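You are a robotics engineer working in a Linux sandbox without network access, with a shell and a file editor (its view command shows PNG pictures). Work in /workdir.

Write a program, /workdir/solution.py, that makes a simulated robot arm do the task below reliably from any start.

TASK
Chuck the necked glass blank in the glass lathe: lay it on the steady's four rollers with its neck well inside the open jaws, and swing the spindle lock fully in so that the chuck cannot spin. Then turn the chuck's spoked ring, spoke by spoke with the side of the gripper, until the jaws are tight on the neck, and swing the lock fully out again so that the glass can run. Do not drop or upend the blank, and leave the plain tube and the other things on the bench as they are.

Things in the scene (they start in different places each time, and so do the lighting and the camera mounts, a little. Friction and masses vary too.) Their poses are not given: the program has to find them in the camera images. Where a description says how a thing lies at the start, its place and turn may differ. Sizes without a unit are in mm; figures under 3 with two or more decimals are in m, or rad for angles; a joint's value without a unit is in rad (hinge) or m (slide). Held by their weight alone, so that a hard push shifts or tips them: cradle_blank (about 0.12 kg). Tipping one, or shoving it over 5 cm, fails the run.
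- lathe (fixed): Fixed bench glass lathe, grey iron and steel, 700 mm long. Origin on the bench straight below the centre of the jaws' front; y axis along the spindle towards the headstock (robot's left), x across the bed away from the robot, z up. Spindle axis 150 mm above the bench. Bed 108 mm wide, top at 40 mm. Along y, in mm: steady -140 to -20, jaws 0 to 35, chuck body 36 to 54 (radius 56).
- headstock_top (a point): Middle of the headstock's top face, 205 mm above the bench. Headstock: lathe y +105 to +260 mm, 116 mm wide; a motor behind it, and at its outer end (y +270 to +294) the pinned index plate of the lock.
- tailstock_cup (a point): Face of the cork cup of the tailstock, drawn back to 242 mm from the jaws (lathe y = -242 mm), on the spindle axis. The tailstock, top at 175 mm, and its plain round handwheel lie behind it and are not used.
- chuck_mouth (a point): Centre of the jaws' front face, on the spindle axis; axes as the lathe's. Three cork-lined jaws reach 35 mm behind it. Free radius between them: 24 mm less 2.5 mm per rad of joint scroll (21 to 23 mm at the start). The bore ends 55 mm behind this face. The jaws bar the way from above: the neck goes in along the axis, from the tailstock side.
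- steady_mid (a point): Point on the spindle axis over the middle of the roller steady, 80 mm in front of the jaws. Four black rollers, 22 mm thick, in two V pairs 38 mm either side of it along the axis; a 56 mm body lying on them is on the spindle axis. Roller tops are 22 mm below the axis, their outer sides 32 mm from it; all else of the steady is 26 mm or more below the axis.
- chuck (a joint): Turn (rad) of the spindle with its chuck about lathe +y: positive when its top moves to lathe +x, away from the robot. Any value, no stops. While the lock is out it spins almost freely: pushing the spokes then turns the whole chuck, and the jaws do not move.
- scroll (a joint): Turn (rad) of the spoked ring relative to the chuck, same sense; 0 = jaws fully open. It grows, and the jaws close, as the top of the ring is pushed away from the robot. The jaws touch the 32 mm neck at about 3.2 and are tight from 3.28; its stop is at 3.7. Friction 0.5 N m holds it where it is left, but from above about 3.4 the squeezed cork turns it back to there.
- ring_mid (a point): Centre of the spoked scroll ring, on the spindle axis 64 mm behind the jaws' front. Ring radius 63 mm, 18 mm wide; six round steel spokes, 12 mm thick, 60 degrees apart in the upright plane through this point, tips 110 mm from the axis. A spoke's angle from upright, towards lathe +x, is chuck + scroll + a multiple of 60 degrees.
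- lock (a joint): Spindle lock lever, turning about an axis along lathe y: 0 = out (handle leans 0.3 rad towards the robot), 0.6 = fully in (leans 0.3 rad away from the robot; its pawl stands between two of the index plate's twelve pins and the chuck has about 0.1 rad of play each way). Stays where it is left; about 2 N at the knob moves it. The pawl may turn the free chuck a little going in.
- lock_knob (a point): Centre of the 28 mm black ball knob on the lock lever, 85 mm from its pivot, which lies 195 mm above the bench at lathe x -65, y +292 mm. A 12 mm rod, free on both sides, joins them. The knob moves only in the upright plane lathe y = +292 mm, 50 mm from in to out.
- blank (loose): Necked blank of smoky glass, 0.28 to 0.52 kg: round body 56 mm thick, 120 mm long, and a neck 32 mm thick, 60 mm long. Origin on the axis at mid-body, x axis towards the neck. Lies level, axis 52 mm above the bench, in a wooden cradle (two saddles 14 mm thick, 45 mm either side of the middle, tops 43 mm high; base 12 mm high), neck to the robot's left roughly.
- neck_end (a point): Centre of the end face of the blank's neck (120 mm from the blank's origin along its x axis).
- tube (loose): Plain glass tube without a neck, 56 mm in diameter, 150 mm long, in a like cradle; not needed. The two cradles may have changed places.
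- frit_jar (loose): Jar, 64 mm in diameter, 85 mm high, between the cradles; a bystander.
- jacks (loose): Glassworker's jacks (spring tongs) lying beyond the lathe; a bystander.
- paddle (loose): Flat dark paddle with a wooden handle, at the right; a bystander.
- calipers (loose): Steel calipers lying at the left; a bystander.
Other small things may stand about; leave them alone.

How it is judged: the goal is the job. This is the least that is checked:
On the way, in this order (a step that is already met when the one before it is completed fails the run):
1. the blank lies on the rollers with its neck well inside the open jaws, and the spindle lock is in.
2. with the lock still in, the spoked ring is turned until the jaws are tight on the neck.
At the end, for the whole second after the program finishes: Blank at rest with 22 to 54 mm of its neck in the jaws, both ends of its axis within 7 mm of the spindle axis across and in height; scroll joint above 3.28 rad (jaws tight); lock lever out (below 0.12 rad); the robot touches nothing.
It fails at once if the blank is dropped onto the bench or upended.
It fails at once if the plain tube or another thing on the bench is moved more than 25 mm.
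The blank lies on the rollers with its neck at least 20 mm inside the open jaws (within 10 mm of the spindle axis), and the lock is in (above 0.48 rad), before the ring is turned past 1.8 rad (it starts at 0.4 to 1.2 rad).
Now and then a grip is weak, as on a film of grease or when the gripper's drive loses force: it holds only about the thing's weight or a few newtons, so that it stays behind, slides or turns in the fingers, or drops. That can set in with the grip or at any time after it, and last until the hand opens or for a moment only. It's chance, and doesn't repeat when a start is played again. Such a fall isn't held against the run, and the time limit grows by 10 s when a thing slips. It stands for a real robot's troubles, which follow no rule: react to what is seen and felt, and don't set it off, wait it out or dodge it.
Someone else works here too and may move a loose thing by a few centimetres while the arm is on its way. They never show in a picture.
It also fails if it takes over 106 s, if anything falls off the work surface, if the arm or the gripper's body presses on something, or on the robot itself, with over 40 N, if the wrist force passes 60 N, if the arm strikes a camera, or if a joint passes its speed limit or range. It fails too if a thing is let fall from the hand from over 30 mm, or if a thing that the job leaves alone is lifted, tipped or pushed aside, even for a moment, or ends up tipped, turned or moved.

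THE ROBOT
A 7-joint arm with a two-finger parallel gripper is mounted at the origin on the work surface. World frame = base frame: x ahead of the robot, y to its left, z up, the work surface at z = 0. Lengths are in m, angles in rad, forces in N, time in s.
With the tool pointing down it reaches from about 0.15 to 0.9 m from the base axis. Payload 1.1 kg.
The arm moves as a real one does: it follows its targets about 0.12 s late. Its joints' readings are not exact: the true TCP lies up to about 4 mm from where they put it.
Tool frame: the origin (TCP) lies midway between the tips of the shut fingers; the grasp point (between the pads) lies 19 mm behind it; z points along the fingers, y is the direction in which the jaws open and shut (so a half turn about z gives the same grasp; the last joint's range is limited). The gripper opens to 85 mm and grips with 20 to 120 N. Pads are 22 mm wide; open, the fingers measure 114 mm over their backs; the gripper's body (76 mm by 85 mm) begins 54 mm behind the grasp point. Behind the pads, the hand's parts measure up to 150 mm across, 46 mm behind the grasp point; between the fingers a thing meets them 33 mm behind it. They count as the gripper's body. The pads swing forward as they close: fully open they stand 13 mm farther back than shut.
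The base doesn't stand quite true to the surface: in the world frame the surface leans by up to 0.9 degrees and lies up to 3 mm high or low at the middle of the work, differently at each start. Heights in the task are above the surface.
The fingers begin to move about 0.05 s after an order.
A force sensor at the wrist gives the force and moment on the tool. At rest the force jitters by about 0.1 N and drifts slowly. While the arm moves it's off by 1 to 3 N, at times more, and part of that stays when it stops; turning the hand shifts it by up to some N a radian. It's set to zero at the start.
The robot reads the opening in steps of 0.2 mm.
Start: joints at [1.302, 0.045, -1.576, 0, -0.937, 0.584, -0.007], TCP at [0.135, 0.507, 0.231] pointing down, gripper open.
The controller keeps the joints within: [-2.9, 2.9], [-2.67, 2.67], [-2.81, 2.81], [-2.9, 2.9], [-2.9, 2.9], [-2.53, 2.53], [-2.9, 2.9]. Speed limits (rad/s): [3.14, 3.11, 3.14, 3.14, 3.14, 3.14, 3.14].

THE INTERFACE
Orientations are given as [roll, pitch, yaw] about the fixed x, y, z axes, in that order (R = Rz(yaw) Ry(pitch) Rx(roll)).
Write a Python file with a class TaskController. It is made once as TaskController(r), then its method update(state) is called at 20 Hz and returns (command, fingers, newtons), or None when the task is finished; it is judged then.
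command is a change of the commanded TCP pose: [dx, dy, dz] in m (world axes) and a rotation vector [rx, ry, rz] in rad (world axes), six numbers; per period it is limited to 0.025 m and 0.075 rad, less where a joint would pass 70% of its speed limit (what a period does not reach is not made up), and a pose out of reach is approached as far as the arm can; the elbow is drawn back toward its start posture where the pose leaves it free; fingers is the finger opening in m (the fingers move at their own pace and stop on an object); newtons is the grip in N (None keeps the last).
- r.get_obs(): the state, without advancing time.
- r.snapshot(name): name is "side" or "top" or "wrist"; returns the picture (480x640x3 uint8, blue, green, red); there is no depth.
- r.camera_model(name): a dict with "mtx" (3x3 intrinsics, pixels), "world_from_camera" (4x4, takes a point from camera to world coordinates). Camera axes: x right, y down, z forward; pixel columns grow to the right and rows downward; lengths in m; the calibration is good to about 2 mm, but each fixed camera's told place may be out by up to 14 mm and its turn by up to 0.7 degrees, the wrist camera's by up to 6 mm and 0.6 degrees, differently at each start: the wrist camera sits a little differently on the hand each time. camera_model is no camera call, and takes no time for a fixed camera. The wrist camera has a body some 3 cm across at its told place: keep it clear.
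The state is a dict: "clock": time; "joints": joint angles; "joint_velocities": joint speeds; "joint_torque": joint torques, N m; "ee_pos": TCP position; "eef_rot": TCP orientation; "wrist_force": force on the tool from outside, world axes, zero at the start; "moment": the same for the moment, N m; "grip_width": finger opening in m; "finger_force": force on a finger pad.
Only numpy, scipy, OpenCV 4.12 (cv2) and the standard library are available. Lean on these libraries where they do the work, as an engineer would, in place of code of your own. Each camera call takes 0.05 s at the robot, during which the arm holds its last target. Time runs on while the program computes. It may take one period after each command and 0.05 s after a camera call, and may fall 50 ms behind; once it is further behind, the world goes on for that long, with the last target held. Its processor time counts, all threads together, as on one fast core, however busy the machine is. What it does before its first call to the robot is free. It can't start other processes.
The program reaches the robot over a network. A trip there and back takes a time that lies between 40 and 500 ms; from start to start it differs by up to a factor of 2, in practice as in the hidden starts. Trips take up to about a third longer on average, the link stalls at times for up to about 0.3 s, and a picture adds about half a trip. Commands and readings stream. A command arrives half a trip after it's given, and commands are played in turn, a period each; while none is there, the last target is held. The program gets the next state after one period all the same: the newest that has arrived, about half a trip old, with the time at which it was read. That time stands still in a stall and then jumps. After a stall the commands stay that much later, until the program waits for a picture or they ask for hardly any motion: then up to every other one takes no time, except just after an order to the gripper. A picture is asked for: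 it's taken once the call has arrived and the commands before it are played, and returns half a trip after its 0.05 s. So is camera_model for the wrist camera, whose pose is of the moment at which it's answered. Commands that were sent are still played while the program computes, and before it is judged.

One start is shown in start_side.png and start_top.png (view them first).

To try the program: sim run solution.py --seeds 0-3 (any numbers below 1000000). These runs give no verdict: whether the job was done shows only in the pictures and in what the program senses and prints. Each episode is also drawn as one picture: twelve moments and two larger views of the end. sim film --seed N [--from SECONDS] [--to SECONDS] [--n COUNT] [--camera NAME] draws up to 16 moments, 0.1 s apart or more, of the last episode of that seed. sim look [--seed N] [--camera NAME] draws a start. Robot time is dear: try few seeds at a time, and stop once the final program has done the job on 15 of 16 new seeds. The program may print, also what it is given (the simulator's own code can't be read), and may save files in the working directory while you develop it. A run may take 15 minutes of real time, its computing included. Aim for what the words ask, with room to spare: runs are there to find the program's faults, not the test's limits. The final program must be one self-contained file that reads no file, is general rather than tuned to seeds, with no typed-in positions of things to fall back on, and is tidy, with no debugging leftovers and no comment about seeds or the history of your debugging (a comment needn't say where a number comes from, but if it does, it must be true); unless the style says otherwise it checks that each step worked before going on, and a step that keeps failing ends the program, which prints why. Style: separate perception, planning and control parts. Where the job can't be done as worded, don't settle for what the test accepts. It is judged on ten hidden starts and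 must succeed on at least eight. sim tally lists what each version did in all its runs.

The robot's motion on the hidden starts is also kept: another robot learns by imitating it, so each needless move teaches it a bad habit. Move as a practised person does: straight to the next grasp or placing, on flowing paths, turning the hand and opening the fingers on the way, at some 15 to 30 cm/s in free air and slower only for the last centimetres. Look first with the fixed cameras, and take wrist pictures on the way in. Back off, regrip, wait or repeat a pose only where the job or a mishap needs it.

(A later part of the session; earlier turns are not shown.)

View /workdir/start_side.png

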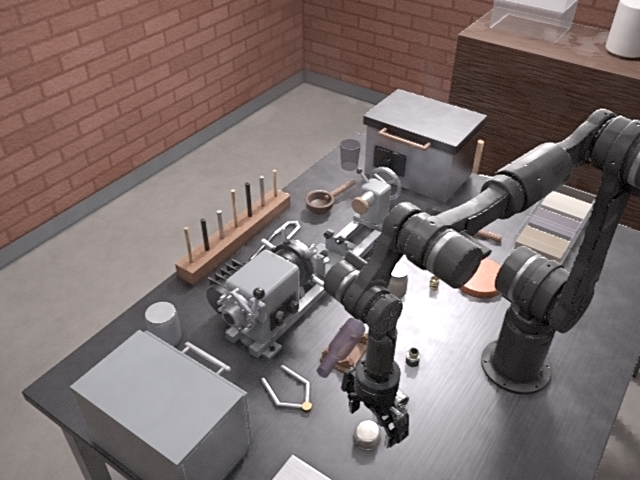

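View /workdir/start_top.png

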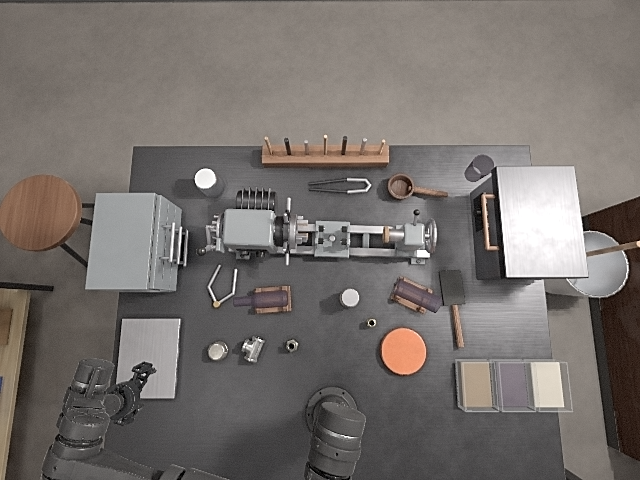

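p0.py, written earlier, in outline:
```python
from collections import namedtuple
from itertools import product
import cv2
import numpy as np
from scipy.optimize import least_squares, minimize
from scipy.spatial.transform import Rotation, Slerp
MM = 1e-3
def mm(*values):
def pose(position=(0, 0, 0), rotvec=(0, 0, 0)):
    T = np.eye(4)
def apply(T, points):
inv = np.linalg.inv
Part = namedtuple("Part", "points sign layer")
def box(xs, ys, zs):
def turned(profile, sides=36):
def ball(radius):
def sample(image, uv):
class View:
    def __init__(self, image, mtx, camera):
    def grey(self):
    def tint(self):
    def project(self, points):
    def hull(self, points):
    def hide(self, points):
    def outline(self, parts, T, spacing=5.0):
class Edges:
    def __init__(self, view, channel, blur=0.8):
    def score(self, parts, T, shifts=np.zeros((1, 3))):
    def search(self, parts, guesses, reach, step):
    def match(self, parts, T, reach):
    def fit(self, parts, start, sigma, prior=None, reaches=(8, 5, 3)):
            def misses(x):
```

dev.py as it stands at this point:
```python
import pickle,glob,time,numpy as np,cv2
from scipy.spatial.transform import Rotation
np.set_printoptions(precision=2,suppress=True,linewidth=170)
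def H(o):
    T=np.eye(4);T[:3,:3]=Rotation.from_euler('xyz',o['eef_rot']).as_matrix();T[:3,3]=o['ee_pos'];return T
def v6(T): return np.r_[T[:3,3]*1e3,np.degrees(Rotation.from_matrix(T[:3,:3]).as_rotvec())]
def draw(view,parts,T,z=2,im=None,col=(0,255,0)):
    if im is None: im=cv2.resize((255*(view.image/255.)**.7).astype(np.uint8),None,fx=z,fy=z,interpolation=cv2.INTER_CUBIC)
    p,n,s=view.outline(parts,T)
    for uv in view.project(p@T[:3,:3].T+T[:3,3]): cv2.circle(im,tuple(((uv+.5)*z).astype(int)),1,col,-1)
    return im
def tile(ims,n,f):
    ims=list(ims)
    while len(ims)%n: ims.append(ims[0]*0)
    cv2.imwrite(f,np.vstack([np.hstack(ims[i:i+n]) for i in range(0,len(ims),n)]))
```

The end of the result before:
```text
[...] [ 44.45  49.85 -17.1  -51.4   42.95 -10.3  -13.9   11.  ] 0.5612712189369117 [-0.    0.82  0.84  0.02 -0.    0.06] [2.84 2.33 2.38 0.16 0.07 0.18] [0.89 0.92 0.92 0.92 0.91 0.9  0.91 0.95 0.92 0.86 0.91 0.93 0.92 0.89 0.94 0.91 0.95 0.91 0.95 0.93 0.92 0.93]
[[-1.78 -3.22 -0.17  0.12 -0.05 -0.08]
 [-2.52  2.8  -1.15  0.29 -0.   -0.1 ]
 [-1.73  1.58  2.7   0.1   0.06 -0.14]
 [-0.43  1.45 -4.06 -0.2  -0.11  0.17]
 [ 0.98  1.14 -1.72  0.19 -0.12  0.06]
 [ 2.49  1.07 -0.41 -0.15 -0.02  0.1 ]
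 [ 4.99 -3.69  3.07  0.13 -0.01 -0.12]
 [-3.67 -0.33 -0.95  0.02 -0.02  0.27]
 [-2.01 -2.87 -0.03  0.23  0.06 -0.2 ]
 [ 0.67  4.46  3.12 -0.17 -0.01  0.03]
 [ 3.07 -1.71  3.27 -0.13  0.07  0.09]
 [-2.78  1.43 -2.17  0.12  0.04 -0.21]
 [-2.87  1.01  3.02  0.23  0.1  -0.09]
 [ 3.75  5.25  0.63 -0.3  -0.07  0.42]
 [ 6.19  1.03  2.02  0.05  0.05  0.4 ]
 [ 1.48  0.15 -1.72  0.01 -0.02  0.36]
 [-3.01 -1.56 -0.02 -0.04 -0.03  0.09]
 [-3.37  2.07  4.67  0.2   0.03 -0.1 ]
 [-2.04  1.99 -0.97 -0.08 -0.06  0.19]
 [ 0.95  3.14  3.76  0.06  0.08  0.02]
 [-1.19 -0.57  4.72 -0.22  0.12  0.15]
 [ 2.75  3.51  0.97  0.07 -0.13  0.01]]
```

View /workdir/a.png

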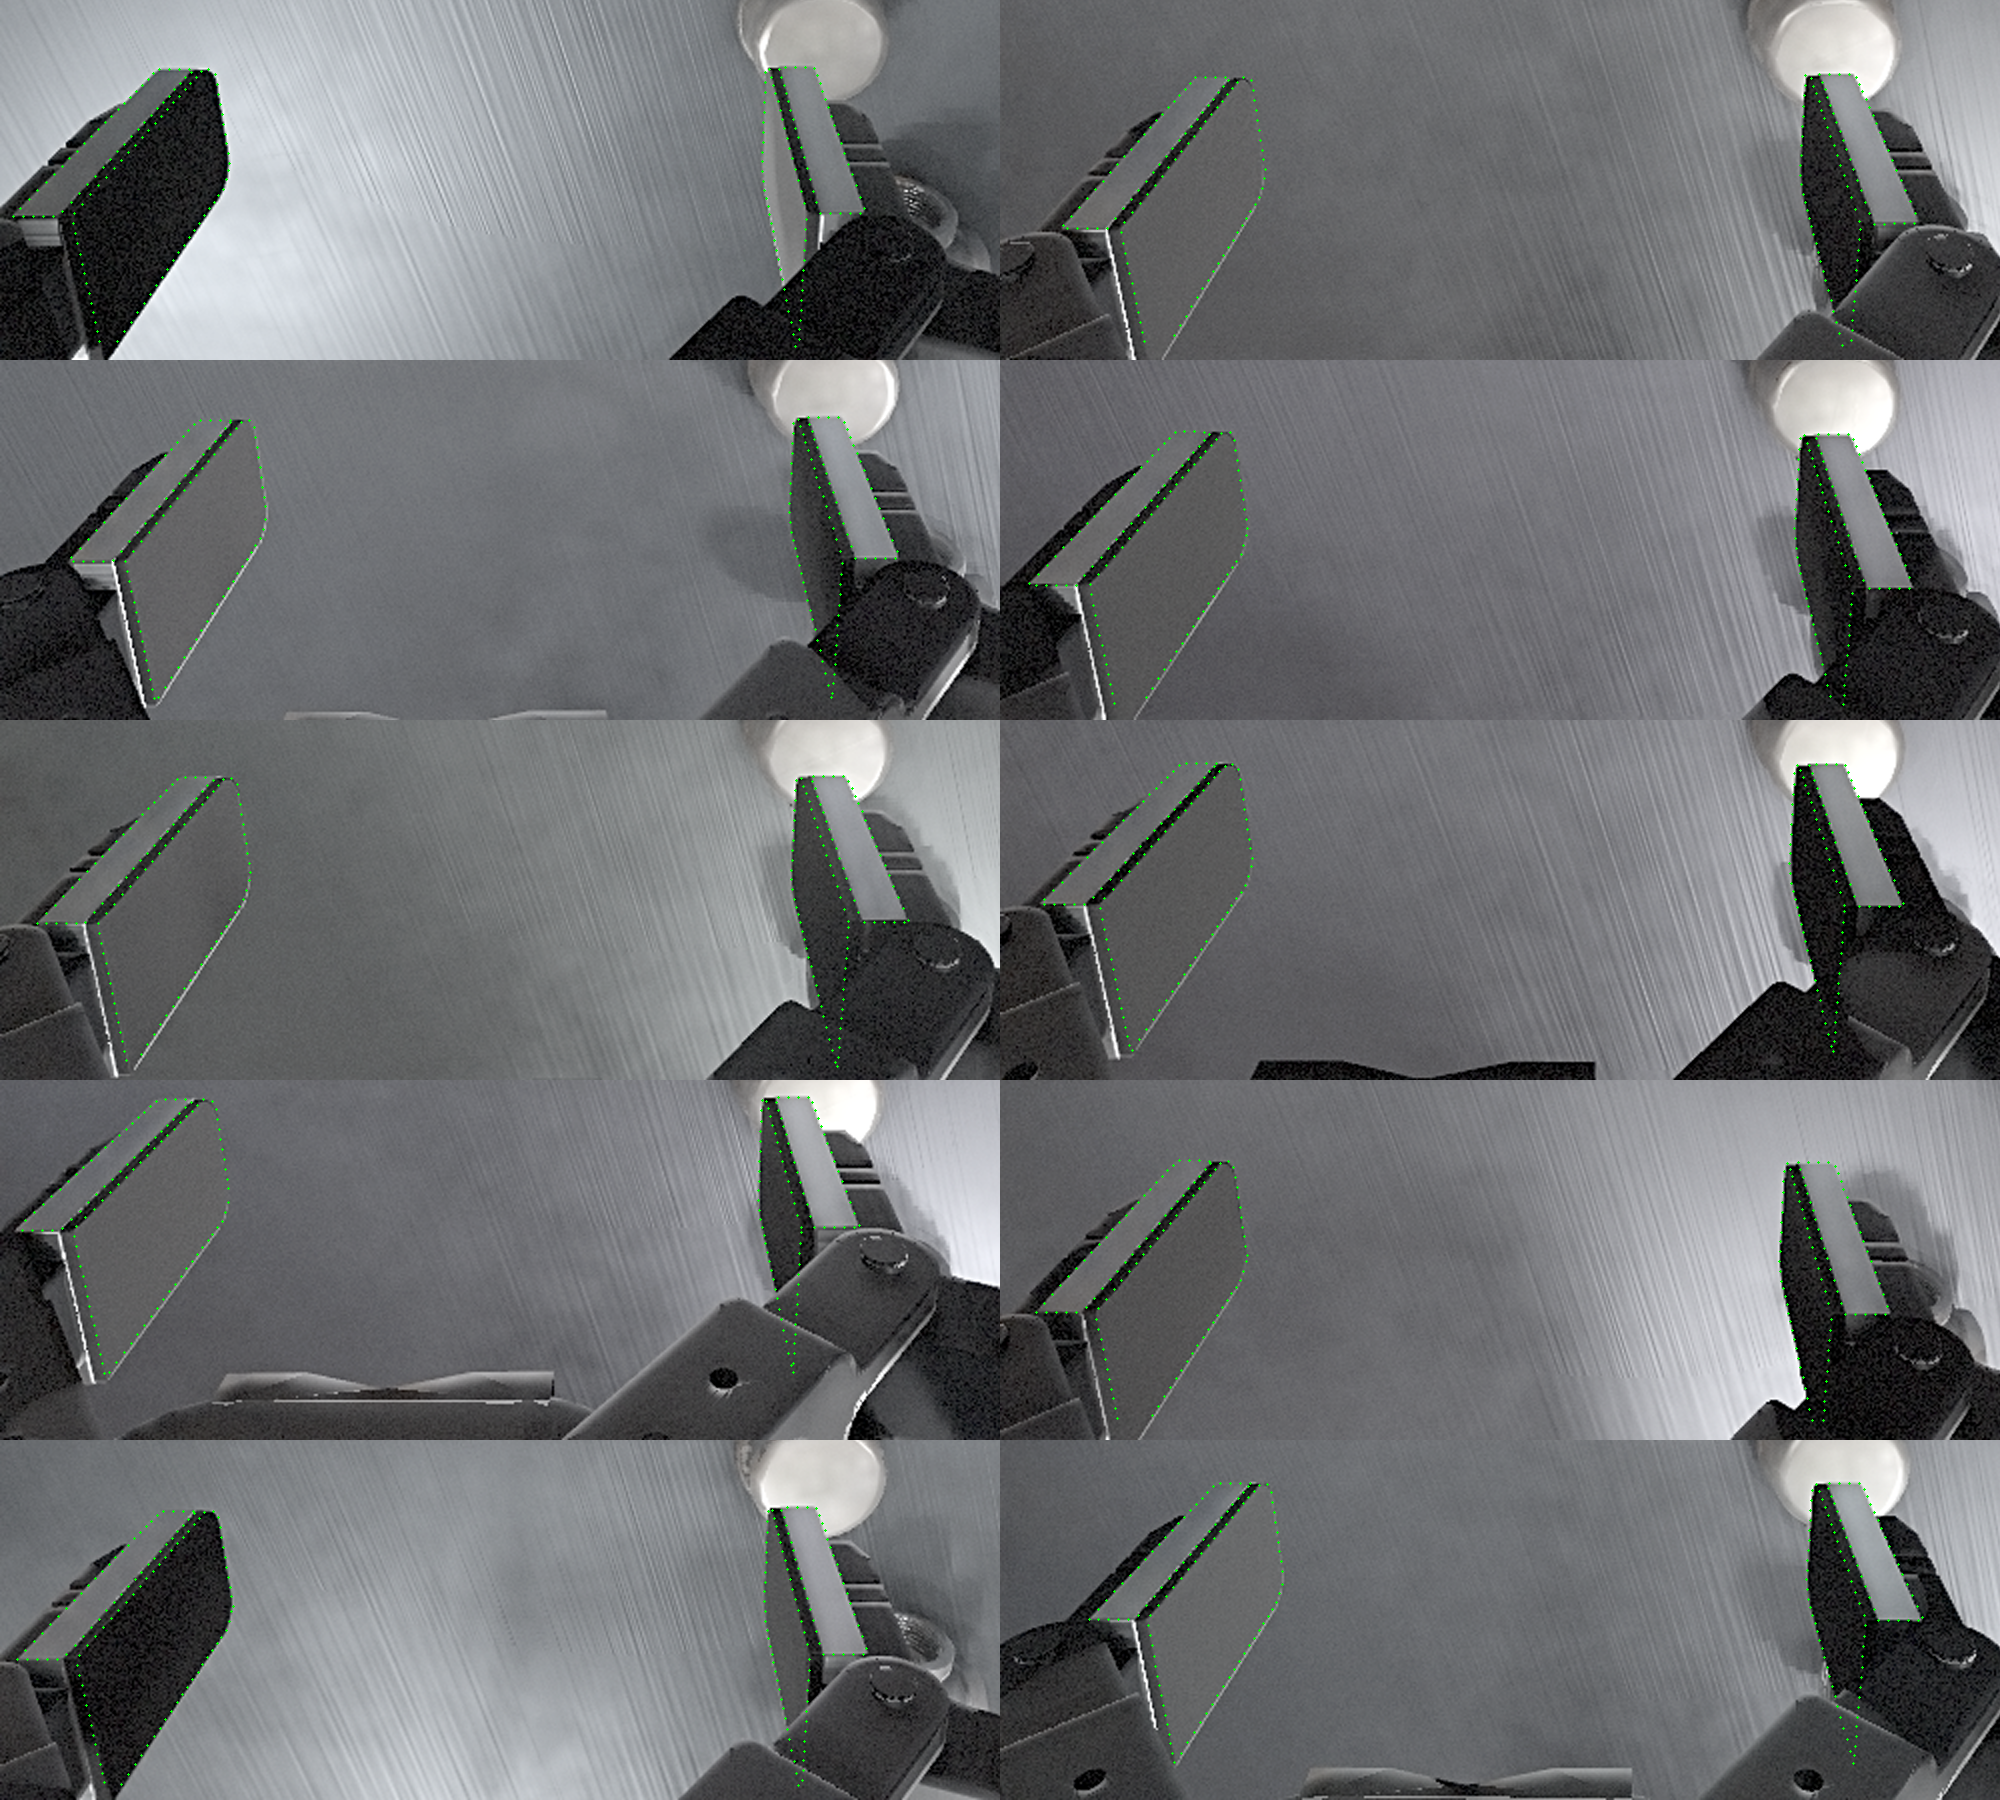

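```bash
cd /workdir; cat > p1.py <<'E'
from p0 import *
from dev import *
PADS=[]
for s in(-1,1):
    strip=box([11],[s*44.45,s*49.85],[-16.2,-50.6])
    PADS+=[Part(strip,1,1),Part(strip,0,1),Part(np.vstack([box([11,-10.3],[s*42.95],[-16.2,-50.6]),box([9,-8.3],[s*42.95],[-13.1])]),0,1)]
def calib(im,K,X):
    v=View(im,K,X);e=Edges(v,v.grey());U=[p for p in PADS if p.sign==0];R=[]
    for z in mm(-5,-2.5,0,2.5,5):
        T=e.search(PADS,[pose((0,0,z))],7*MM,.7*MM)
        R.append(e.fit(U,T,np.r_[mm(4,4,4),[.006]*3],prior=np.eye(4),reaches=(4,2)))
    return inv(max(R,key=lambda r:r[1])[0])@X
D=[]
for f in sorted(glob.glob('data/e_*')):
    d=pickle.load(open(f,'rb')); P={p['tag']:p for p in d['pics']}; p=P['w0'];K=p['m']['mtx']
    X=calib(p['im'],K,inv(H(p['o2']))@p['m']['world_from_camera'])
    V={t:View(p['im'],K,H(p['o'])@X) for t,p in P.items()}
    for t,v in V.items():
        w=P[t]['o']['grip_width']*500
        for s in(-1,1): v.hide(apply(H(P[t]['o']),np.vstack([box([-13,13],[s*(w-2),s*(w+16)],[2-w*.3,-50]),box([-20,20],[s*(w-2),s*76],[-55,-70])])))
    q=d['q']; D.append((V,pose((q[0],q[1],0),(0,0,q[2]))))
E
cat > t5.py <<'E'
from p1 import *
Y=pose(rotvec=(0,0,np.pi/2))
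def steady(hl=8,px=58,py=60,pz=52,ri=27,ro=54,rz=40,r=11,rx=21):
    P=[Part(apply(Y,turned([(-hl,r),(hl,r)]))+mm(x,y,-33),-1,1) for x in(-rx,rx) for y in(-38,38)]
    P+=[Part(box([-36,36],[s*46,s*60],[-28,pz-150]),None,2) for s in(-1,1)]
    P+=[Part(box([-px,px],[-py,py],[pz-150]),1,3)]
    P+=[Part(box([s*ri,s*ro],[-150,0],[rz-150]),1,4) for s in(-1,1)]
    return P
d=np.array([8,58,60,52,27,54,40,11,21.])
E=[(Edges(V[t],V[t].grey()),L@pose(mm(0,-80,150))) for V,L in D for t in('st0','st1','st2')]
def fit(e,L,P):
    T=e.search(P,[L],24*MM,2*MM); return e.fit(P,T,np.r_[mm(15,15,6),.009,.009,.03],prior=L)
def sc(d,Ts):
    P=steady(*d);t=0
    for (e,_),T in zip(E,Ts):
        p,n,s=e.view.outline(P,T,2.); uv=e.view.project(apply(T,p)); f=sample(e.fine,uv-.5*n)-sample(e.fine,uv+.5*n); f=np.where(s==0,abs(f),f*s); t+=np.mean(f/(abs(f)+20))
    return t/len(E)
for it in range(5):
    R=[fit(e,L,steady(*d)) for e,L in E]; Ts=[r[0] for r in R]
    for k in (0,1,2,3,4,5):
        c=d[k]+np.arange(-3,3.1,.25); d[k]=c[np.argmax([sc(np.r_[d[:k],x,d[k+1:]],Ts) for x in c])]
    print(d,sc(d,Ts))
for (e,L),r in zip(E,R): print(v6(r[0]),v6(L),r[1])
tile([draw(e.view,steady(*d),T)[:760,300:1100] for (e,L),T in zip(E,Ts)],3,'a.png')
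E
python3 t5.py
```

View /workdir/a.png

```text
[ 8.   58.5  59.5  51.25 27.   51.   40.   11.   21.  ] 0.29774792330628636
[ 8.   59.75 59.   50.25 27.25 50.5  40.   11.   21.  ] 0.366996655647253
[ 8.   60.25 57.75 50.25 26.75 50.25 40.   11.   21.  ] 0.4072310761836522
[ 8.   60.5  57.25 50.25 27.   50.25 40.   11.   21.  ] 0.43814125319856795
[ 8.   60.75 57.25 50.   27.   50.25 40.   11.   21.  ] 0.4467414882082626
[608.82 -77.96 156.17  -0.15   0.22  -1.04] [611.97 -84.11 150.     0.     0.    -1.4 ] 0.7192982456140351
[608.31 -79.46 157.16  -0.16   0.25  -0.69] [611.97 -84.11 150.     0.     0.    -1.4 ] 0.8079710144927537
[611.49 -79.52 156.97  -0.45   0.53  -0.74] [611.97 -84.11 150.     0.     0.    -1.4 ] 0.6859756097560976
[614.5  -55.54 155.26  -0.11  -0.34  -2.55] [616.91 -59.98 150.     0.     0.    -2.8 ] 0.7228915662650602
[613.02 -56.58 156.57   0.    -0.6   -2.23] [616.91 -59.98 150.     0.     0.    -2.8 ] 0.8278388278388278
[615.8  -57.29 156.06   0.13  -0.29  -2.05] [616.91 -59.98 150.     0.     0.    -2.8 ] 0.7836990595611285
```

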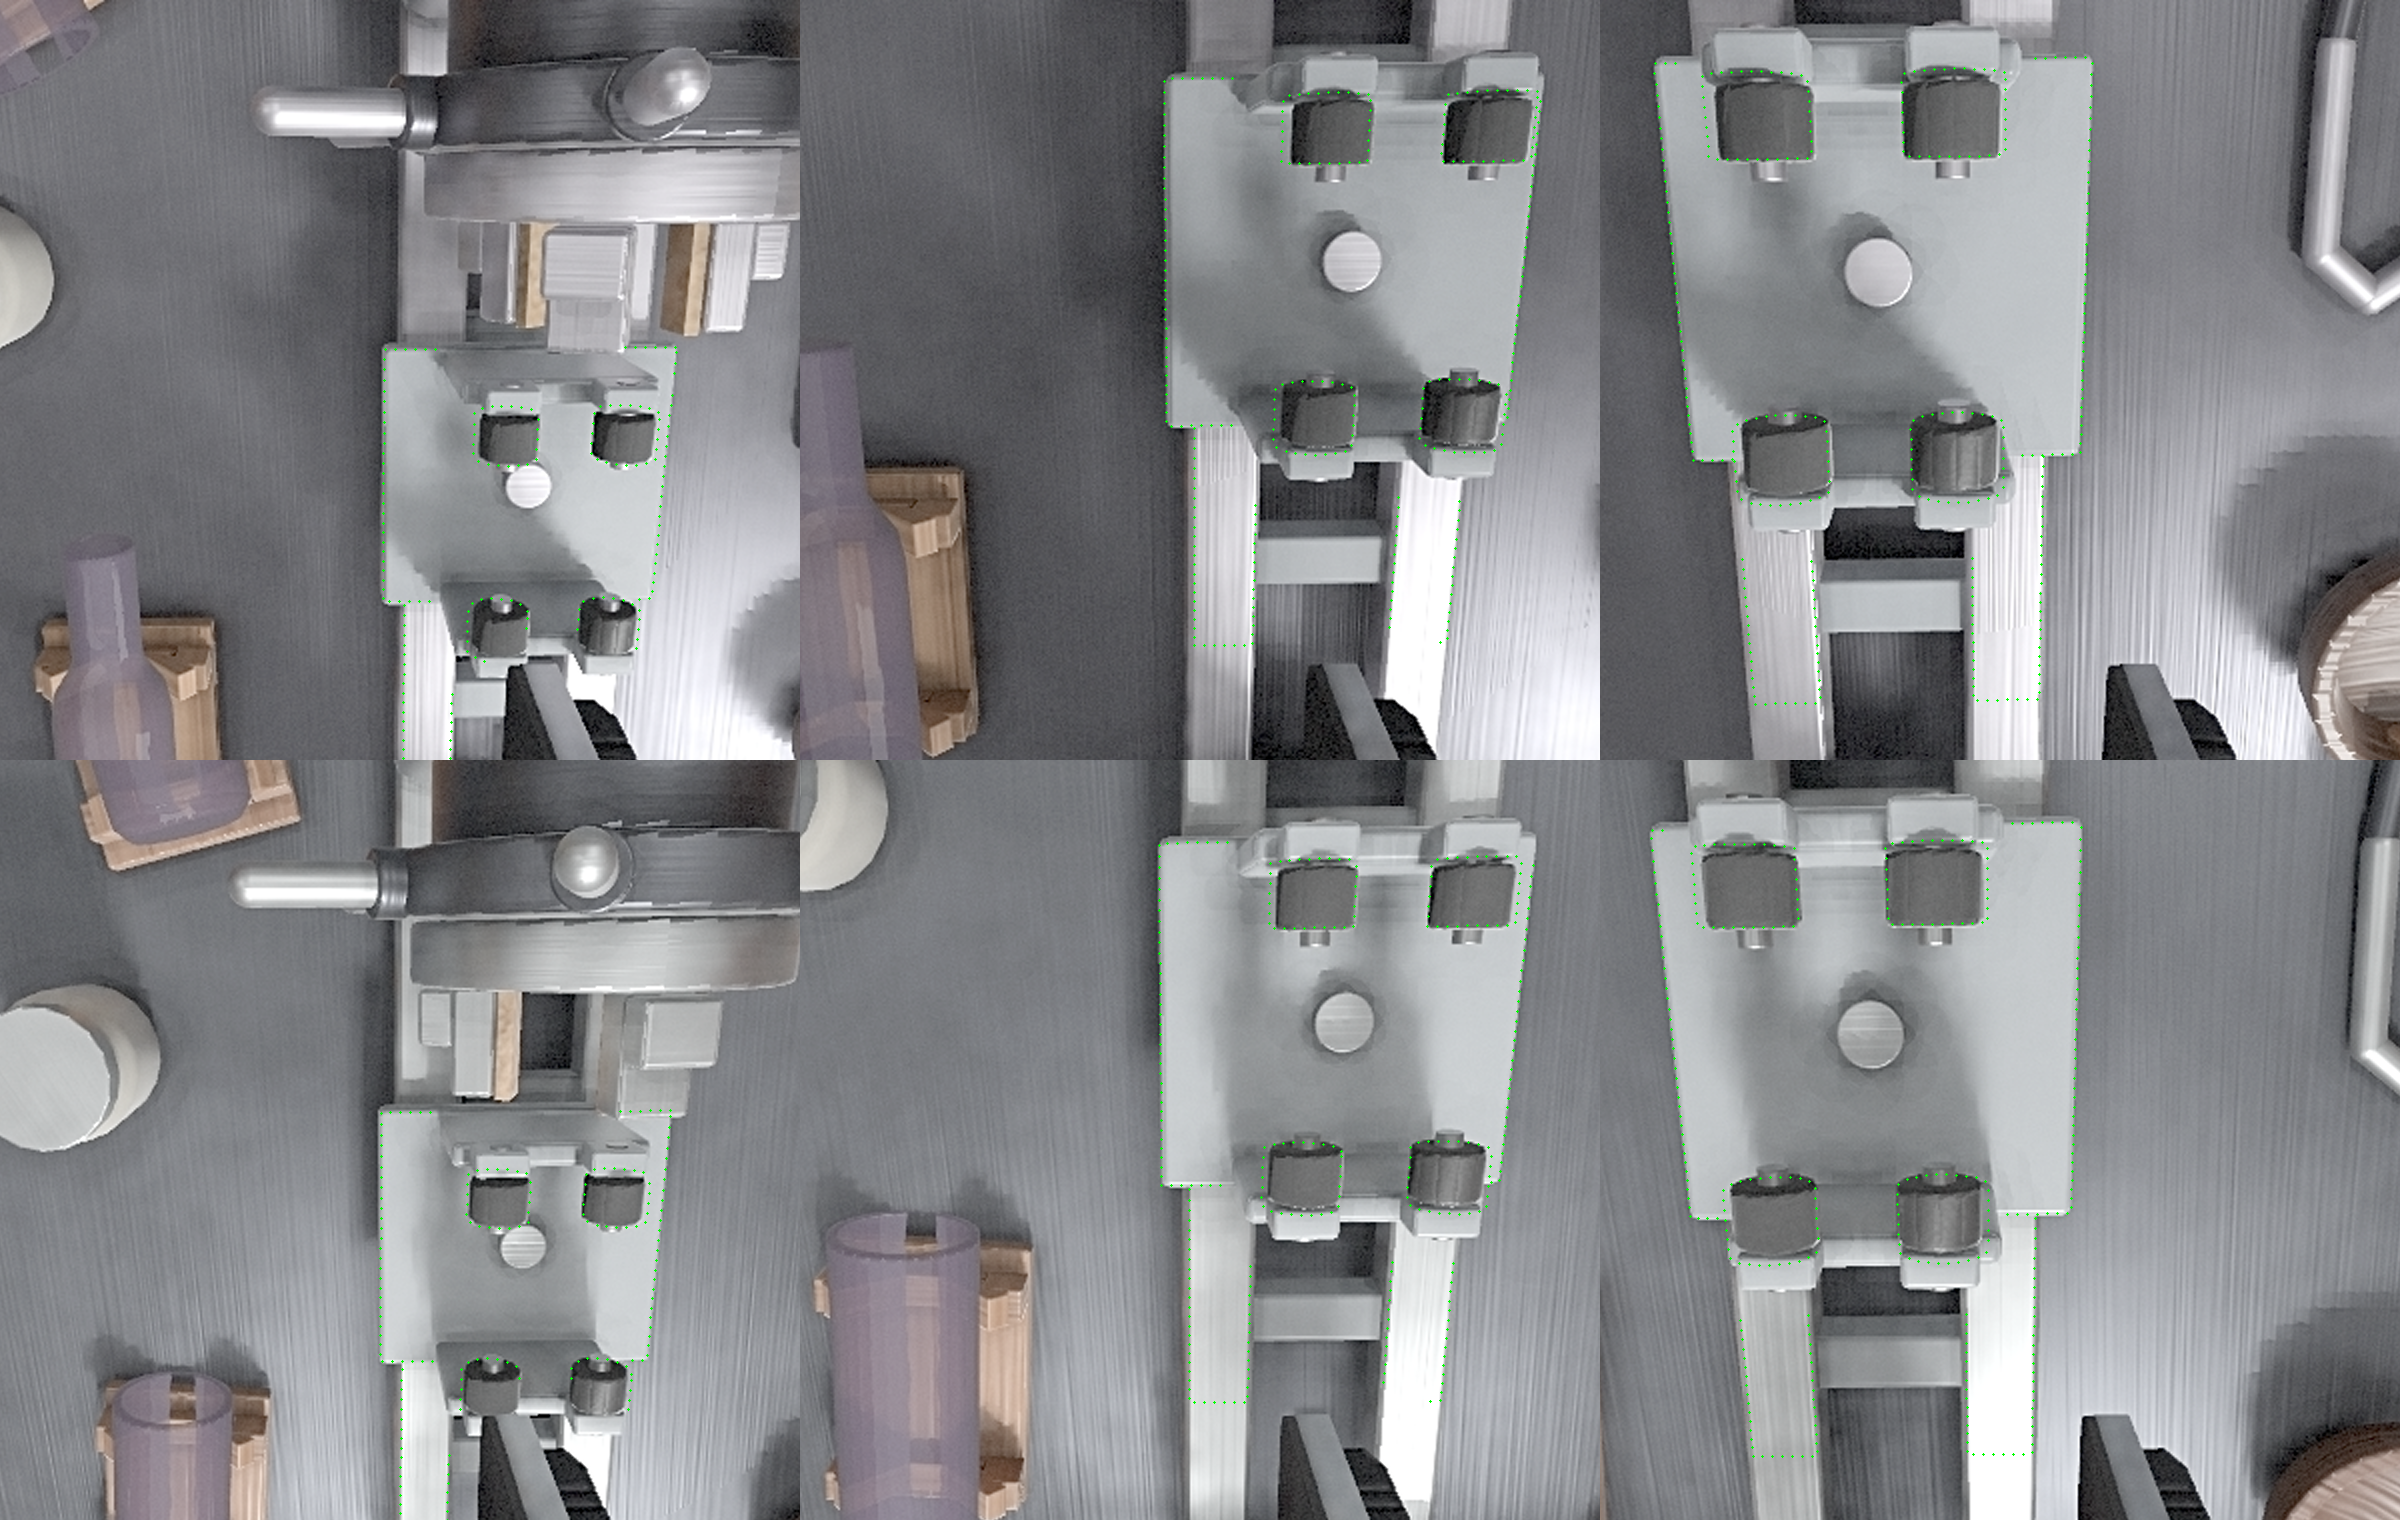

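```bash
cd /workdir; cat > t5b.py <<'E'
exec(open('t5.py').read().split("for it in range(5)")[0])
P=steady(7.5)
Ts=[]
for e,L in E:
    T=e.search(P[:4],[L],24*MM,2*MM); T,s=e.fit(P[:4],T,np.r_[mm(15,15,10),.009,.009,.03],prior=L); print(v6(T),s); Ts.append(T)
def sc2(d,Ts,ids,h=1.):
    P=steady(*d);t=0
    for (e,_),T in zip(E,Ts):
        p,n,s=e.view.outline(P,T,2.); k=np.isin(e.view.ids,ids);p,n,s=p[k],n[k],s[k]; uv=e.view.project(apply(T,p)); f=sample(e.fine,uv-h*n)-sample(e.fine,uv+h*n); f=f*s; t+=np.mean(f/(abs(f)+40))
    return t/len(E)
d[0]=7.5
for it in range(4):
    g=list(product(np.arange(57,68,1.),np.arange(57,63,1.),np.arange(44,60,2.))) if it==0 else [d[1:4]+x for x in product([-.5,-.25,0,.25,.5],[-.5,-.25,0,.25,.5],[-1,-.5,0,.5,1])]
    d[1:4]=max(g,key=lambda x:sc2(np.r_[d[0],x,d[4:]],Ts,[6]))
    d[4:6]=max(product(np.arange(24,33,.5),np.arange(50,57,.5)),key=lambda x:sc2(np.r_[d[:4],x,d[6:]],Ts,[7,8]))
    d[0]=max(np.arange(6,9,.1),key=lambda x:sc2(np.r_[x,d[1:]],Ts,[0,1,2,3],.5))
    R=[e.fit(steady(*d),T,np.r_[mm(15,15,10),.009,.009,.03],prior=L,reaches=(3,2)) for (e,L),T in zip(E,Ts)];Ts=[r[0] for r in R]
    print(d)
for (e,L),r in zip(E,R): print(v6(r[0]),r[1])
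tile([draw(e.view,steady(*d),T)[:760,300:1100] for (e,L),T in zip(E,Ts)],3,'a.png')
E
python3 t5b.py
```

View /workdir/a.png

```text
[612.12 -82.73 143.47  -0.18   0.04  -1.08] 0.8714285714285714
[610.27 -80.46 150.24   0.02   0.01  -1.08] 0.6283185840707964
[610.76 -80.71 150.94   0.08  -0.02  -0.99] 0.6590909090909091
[616.71 -60.29 143.89  -0.11   0.    -2.47] 0.7692307692307693
[614.15 -57.43 152.82  -0.02  -0.02  -2.33] 0.5982142857142857
[615.   -57.69 149.77  -0.03  -0.07  -2.38] 0.6461538461538462
[ 7.5 62.  59.  48.  28.  52.  40.  11.  21. ]
[ 7.5  62.   58.75 48.   27.5  51.5  40.   11.   21.  ]
[ 7.5 62.  58.5 48.5 27.5 51.  40.  11.  21. ]
[ 7.5 62.  58.5 48.5 27.5 51.  40.  11.  21. ]
[609.87 -80.65 150.88  -0.09   0.23  -1.05] 0.7807486631016043
[609.91 -80.57 152.53  -0.02   0.41  -0.81] 0.8029197080291971
[611.1  -80.54 152.32  -0.28   0.53  -0.73] 0.7784615384615384
[615.76 -57.7  150.12  -0.13  -0.18  -2.53] 0.8043478260869565
[614.74 -57.56 151.86   0.14  -0.32  -2.31] 0.8228782287822878
[615.13 -57.84 151.51   0.1   -0.37  -2.  ] 0.8312101910828026
```

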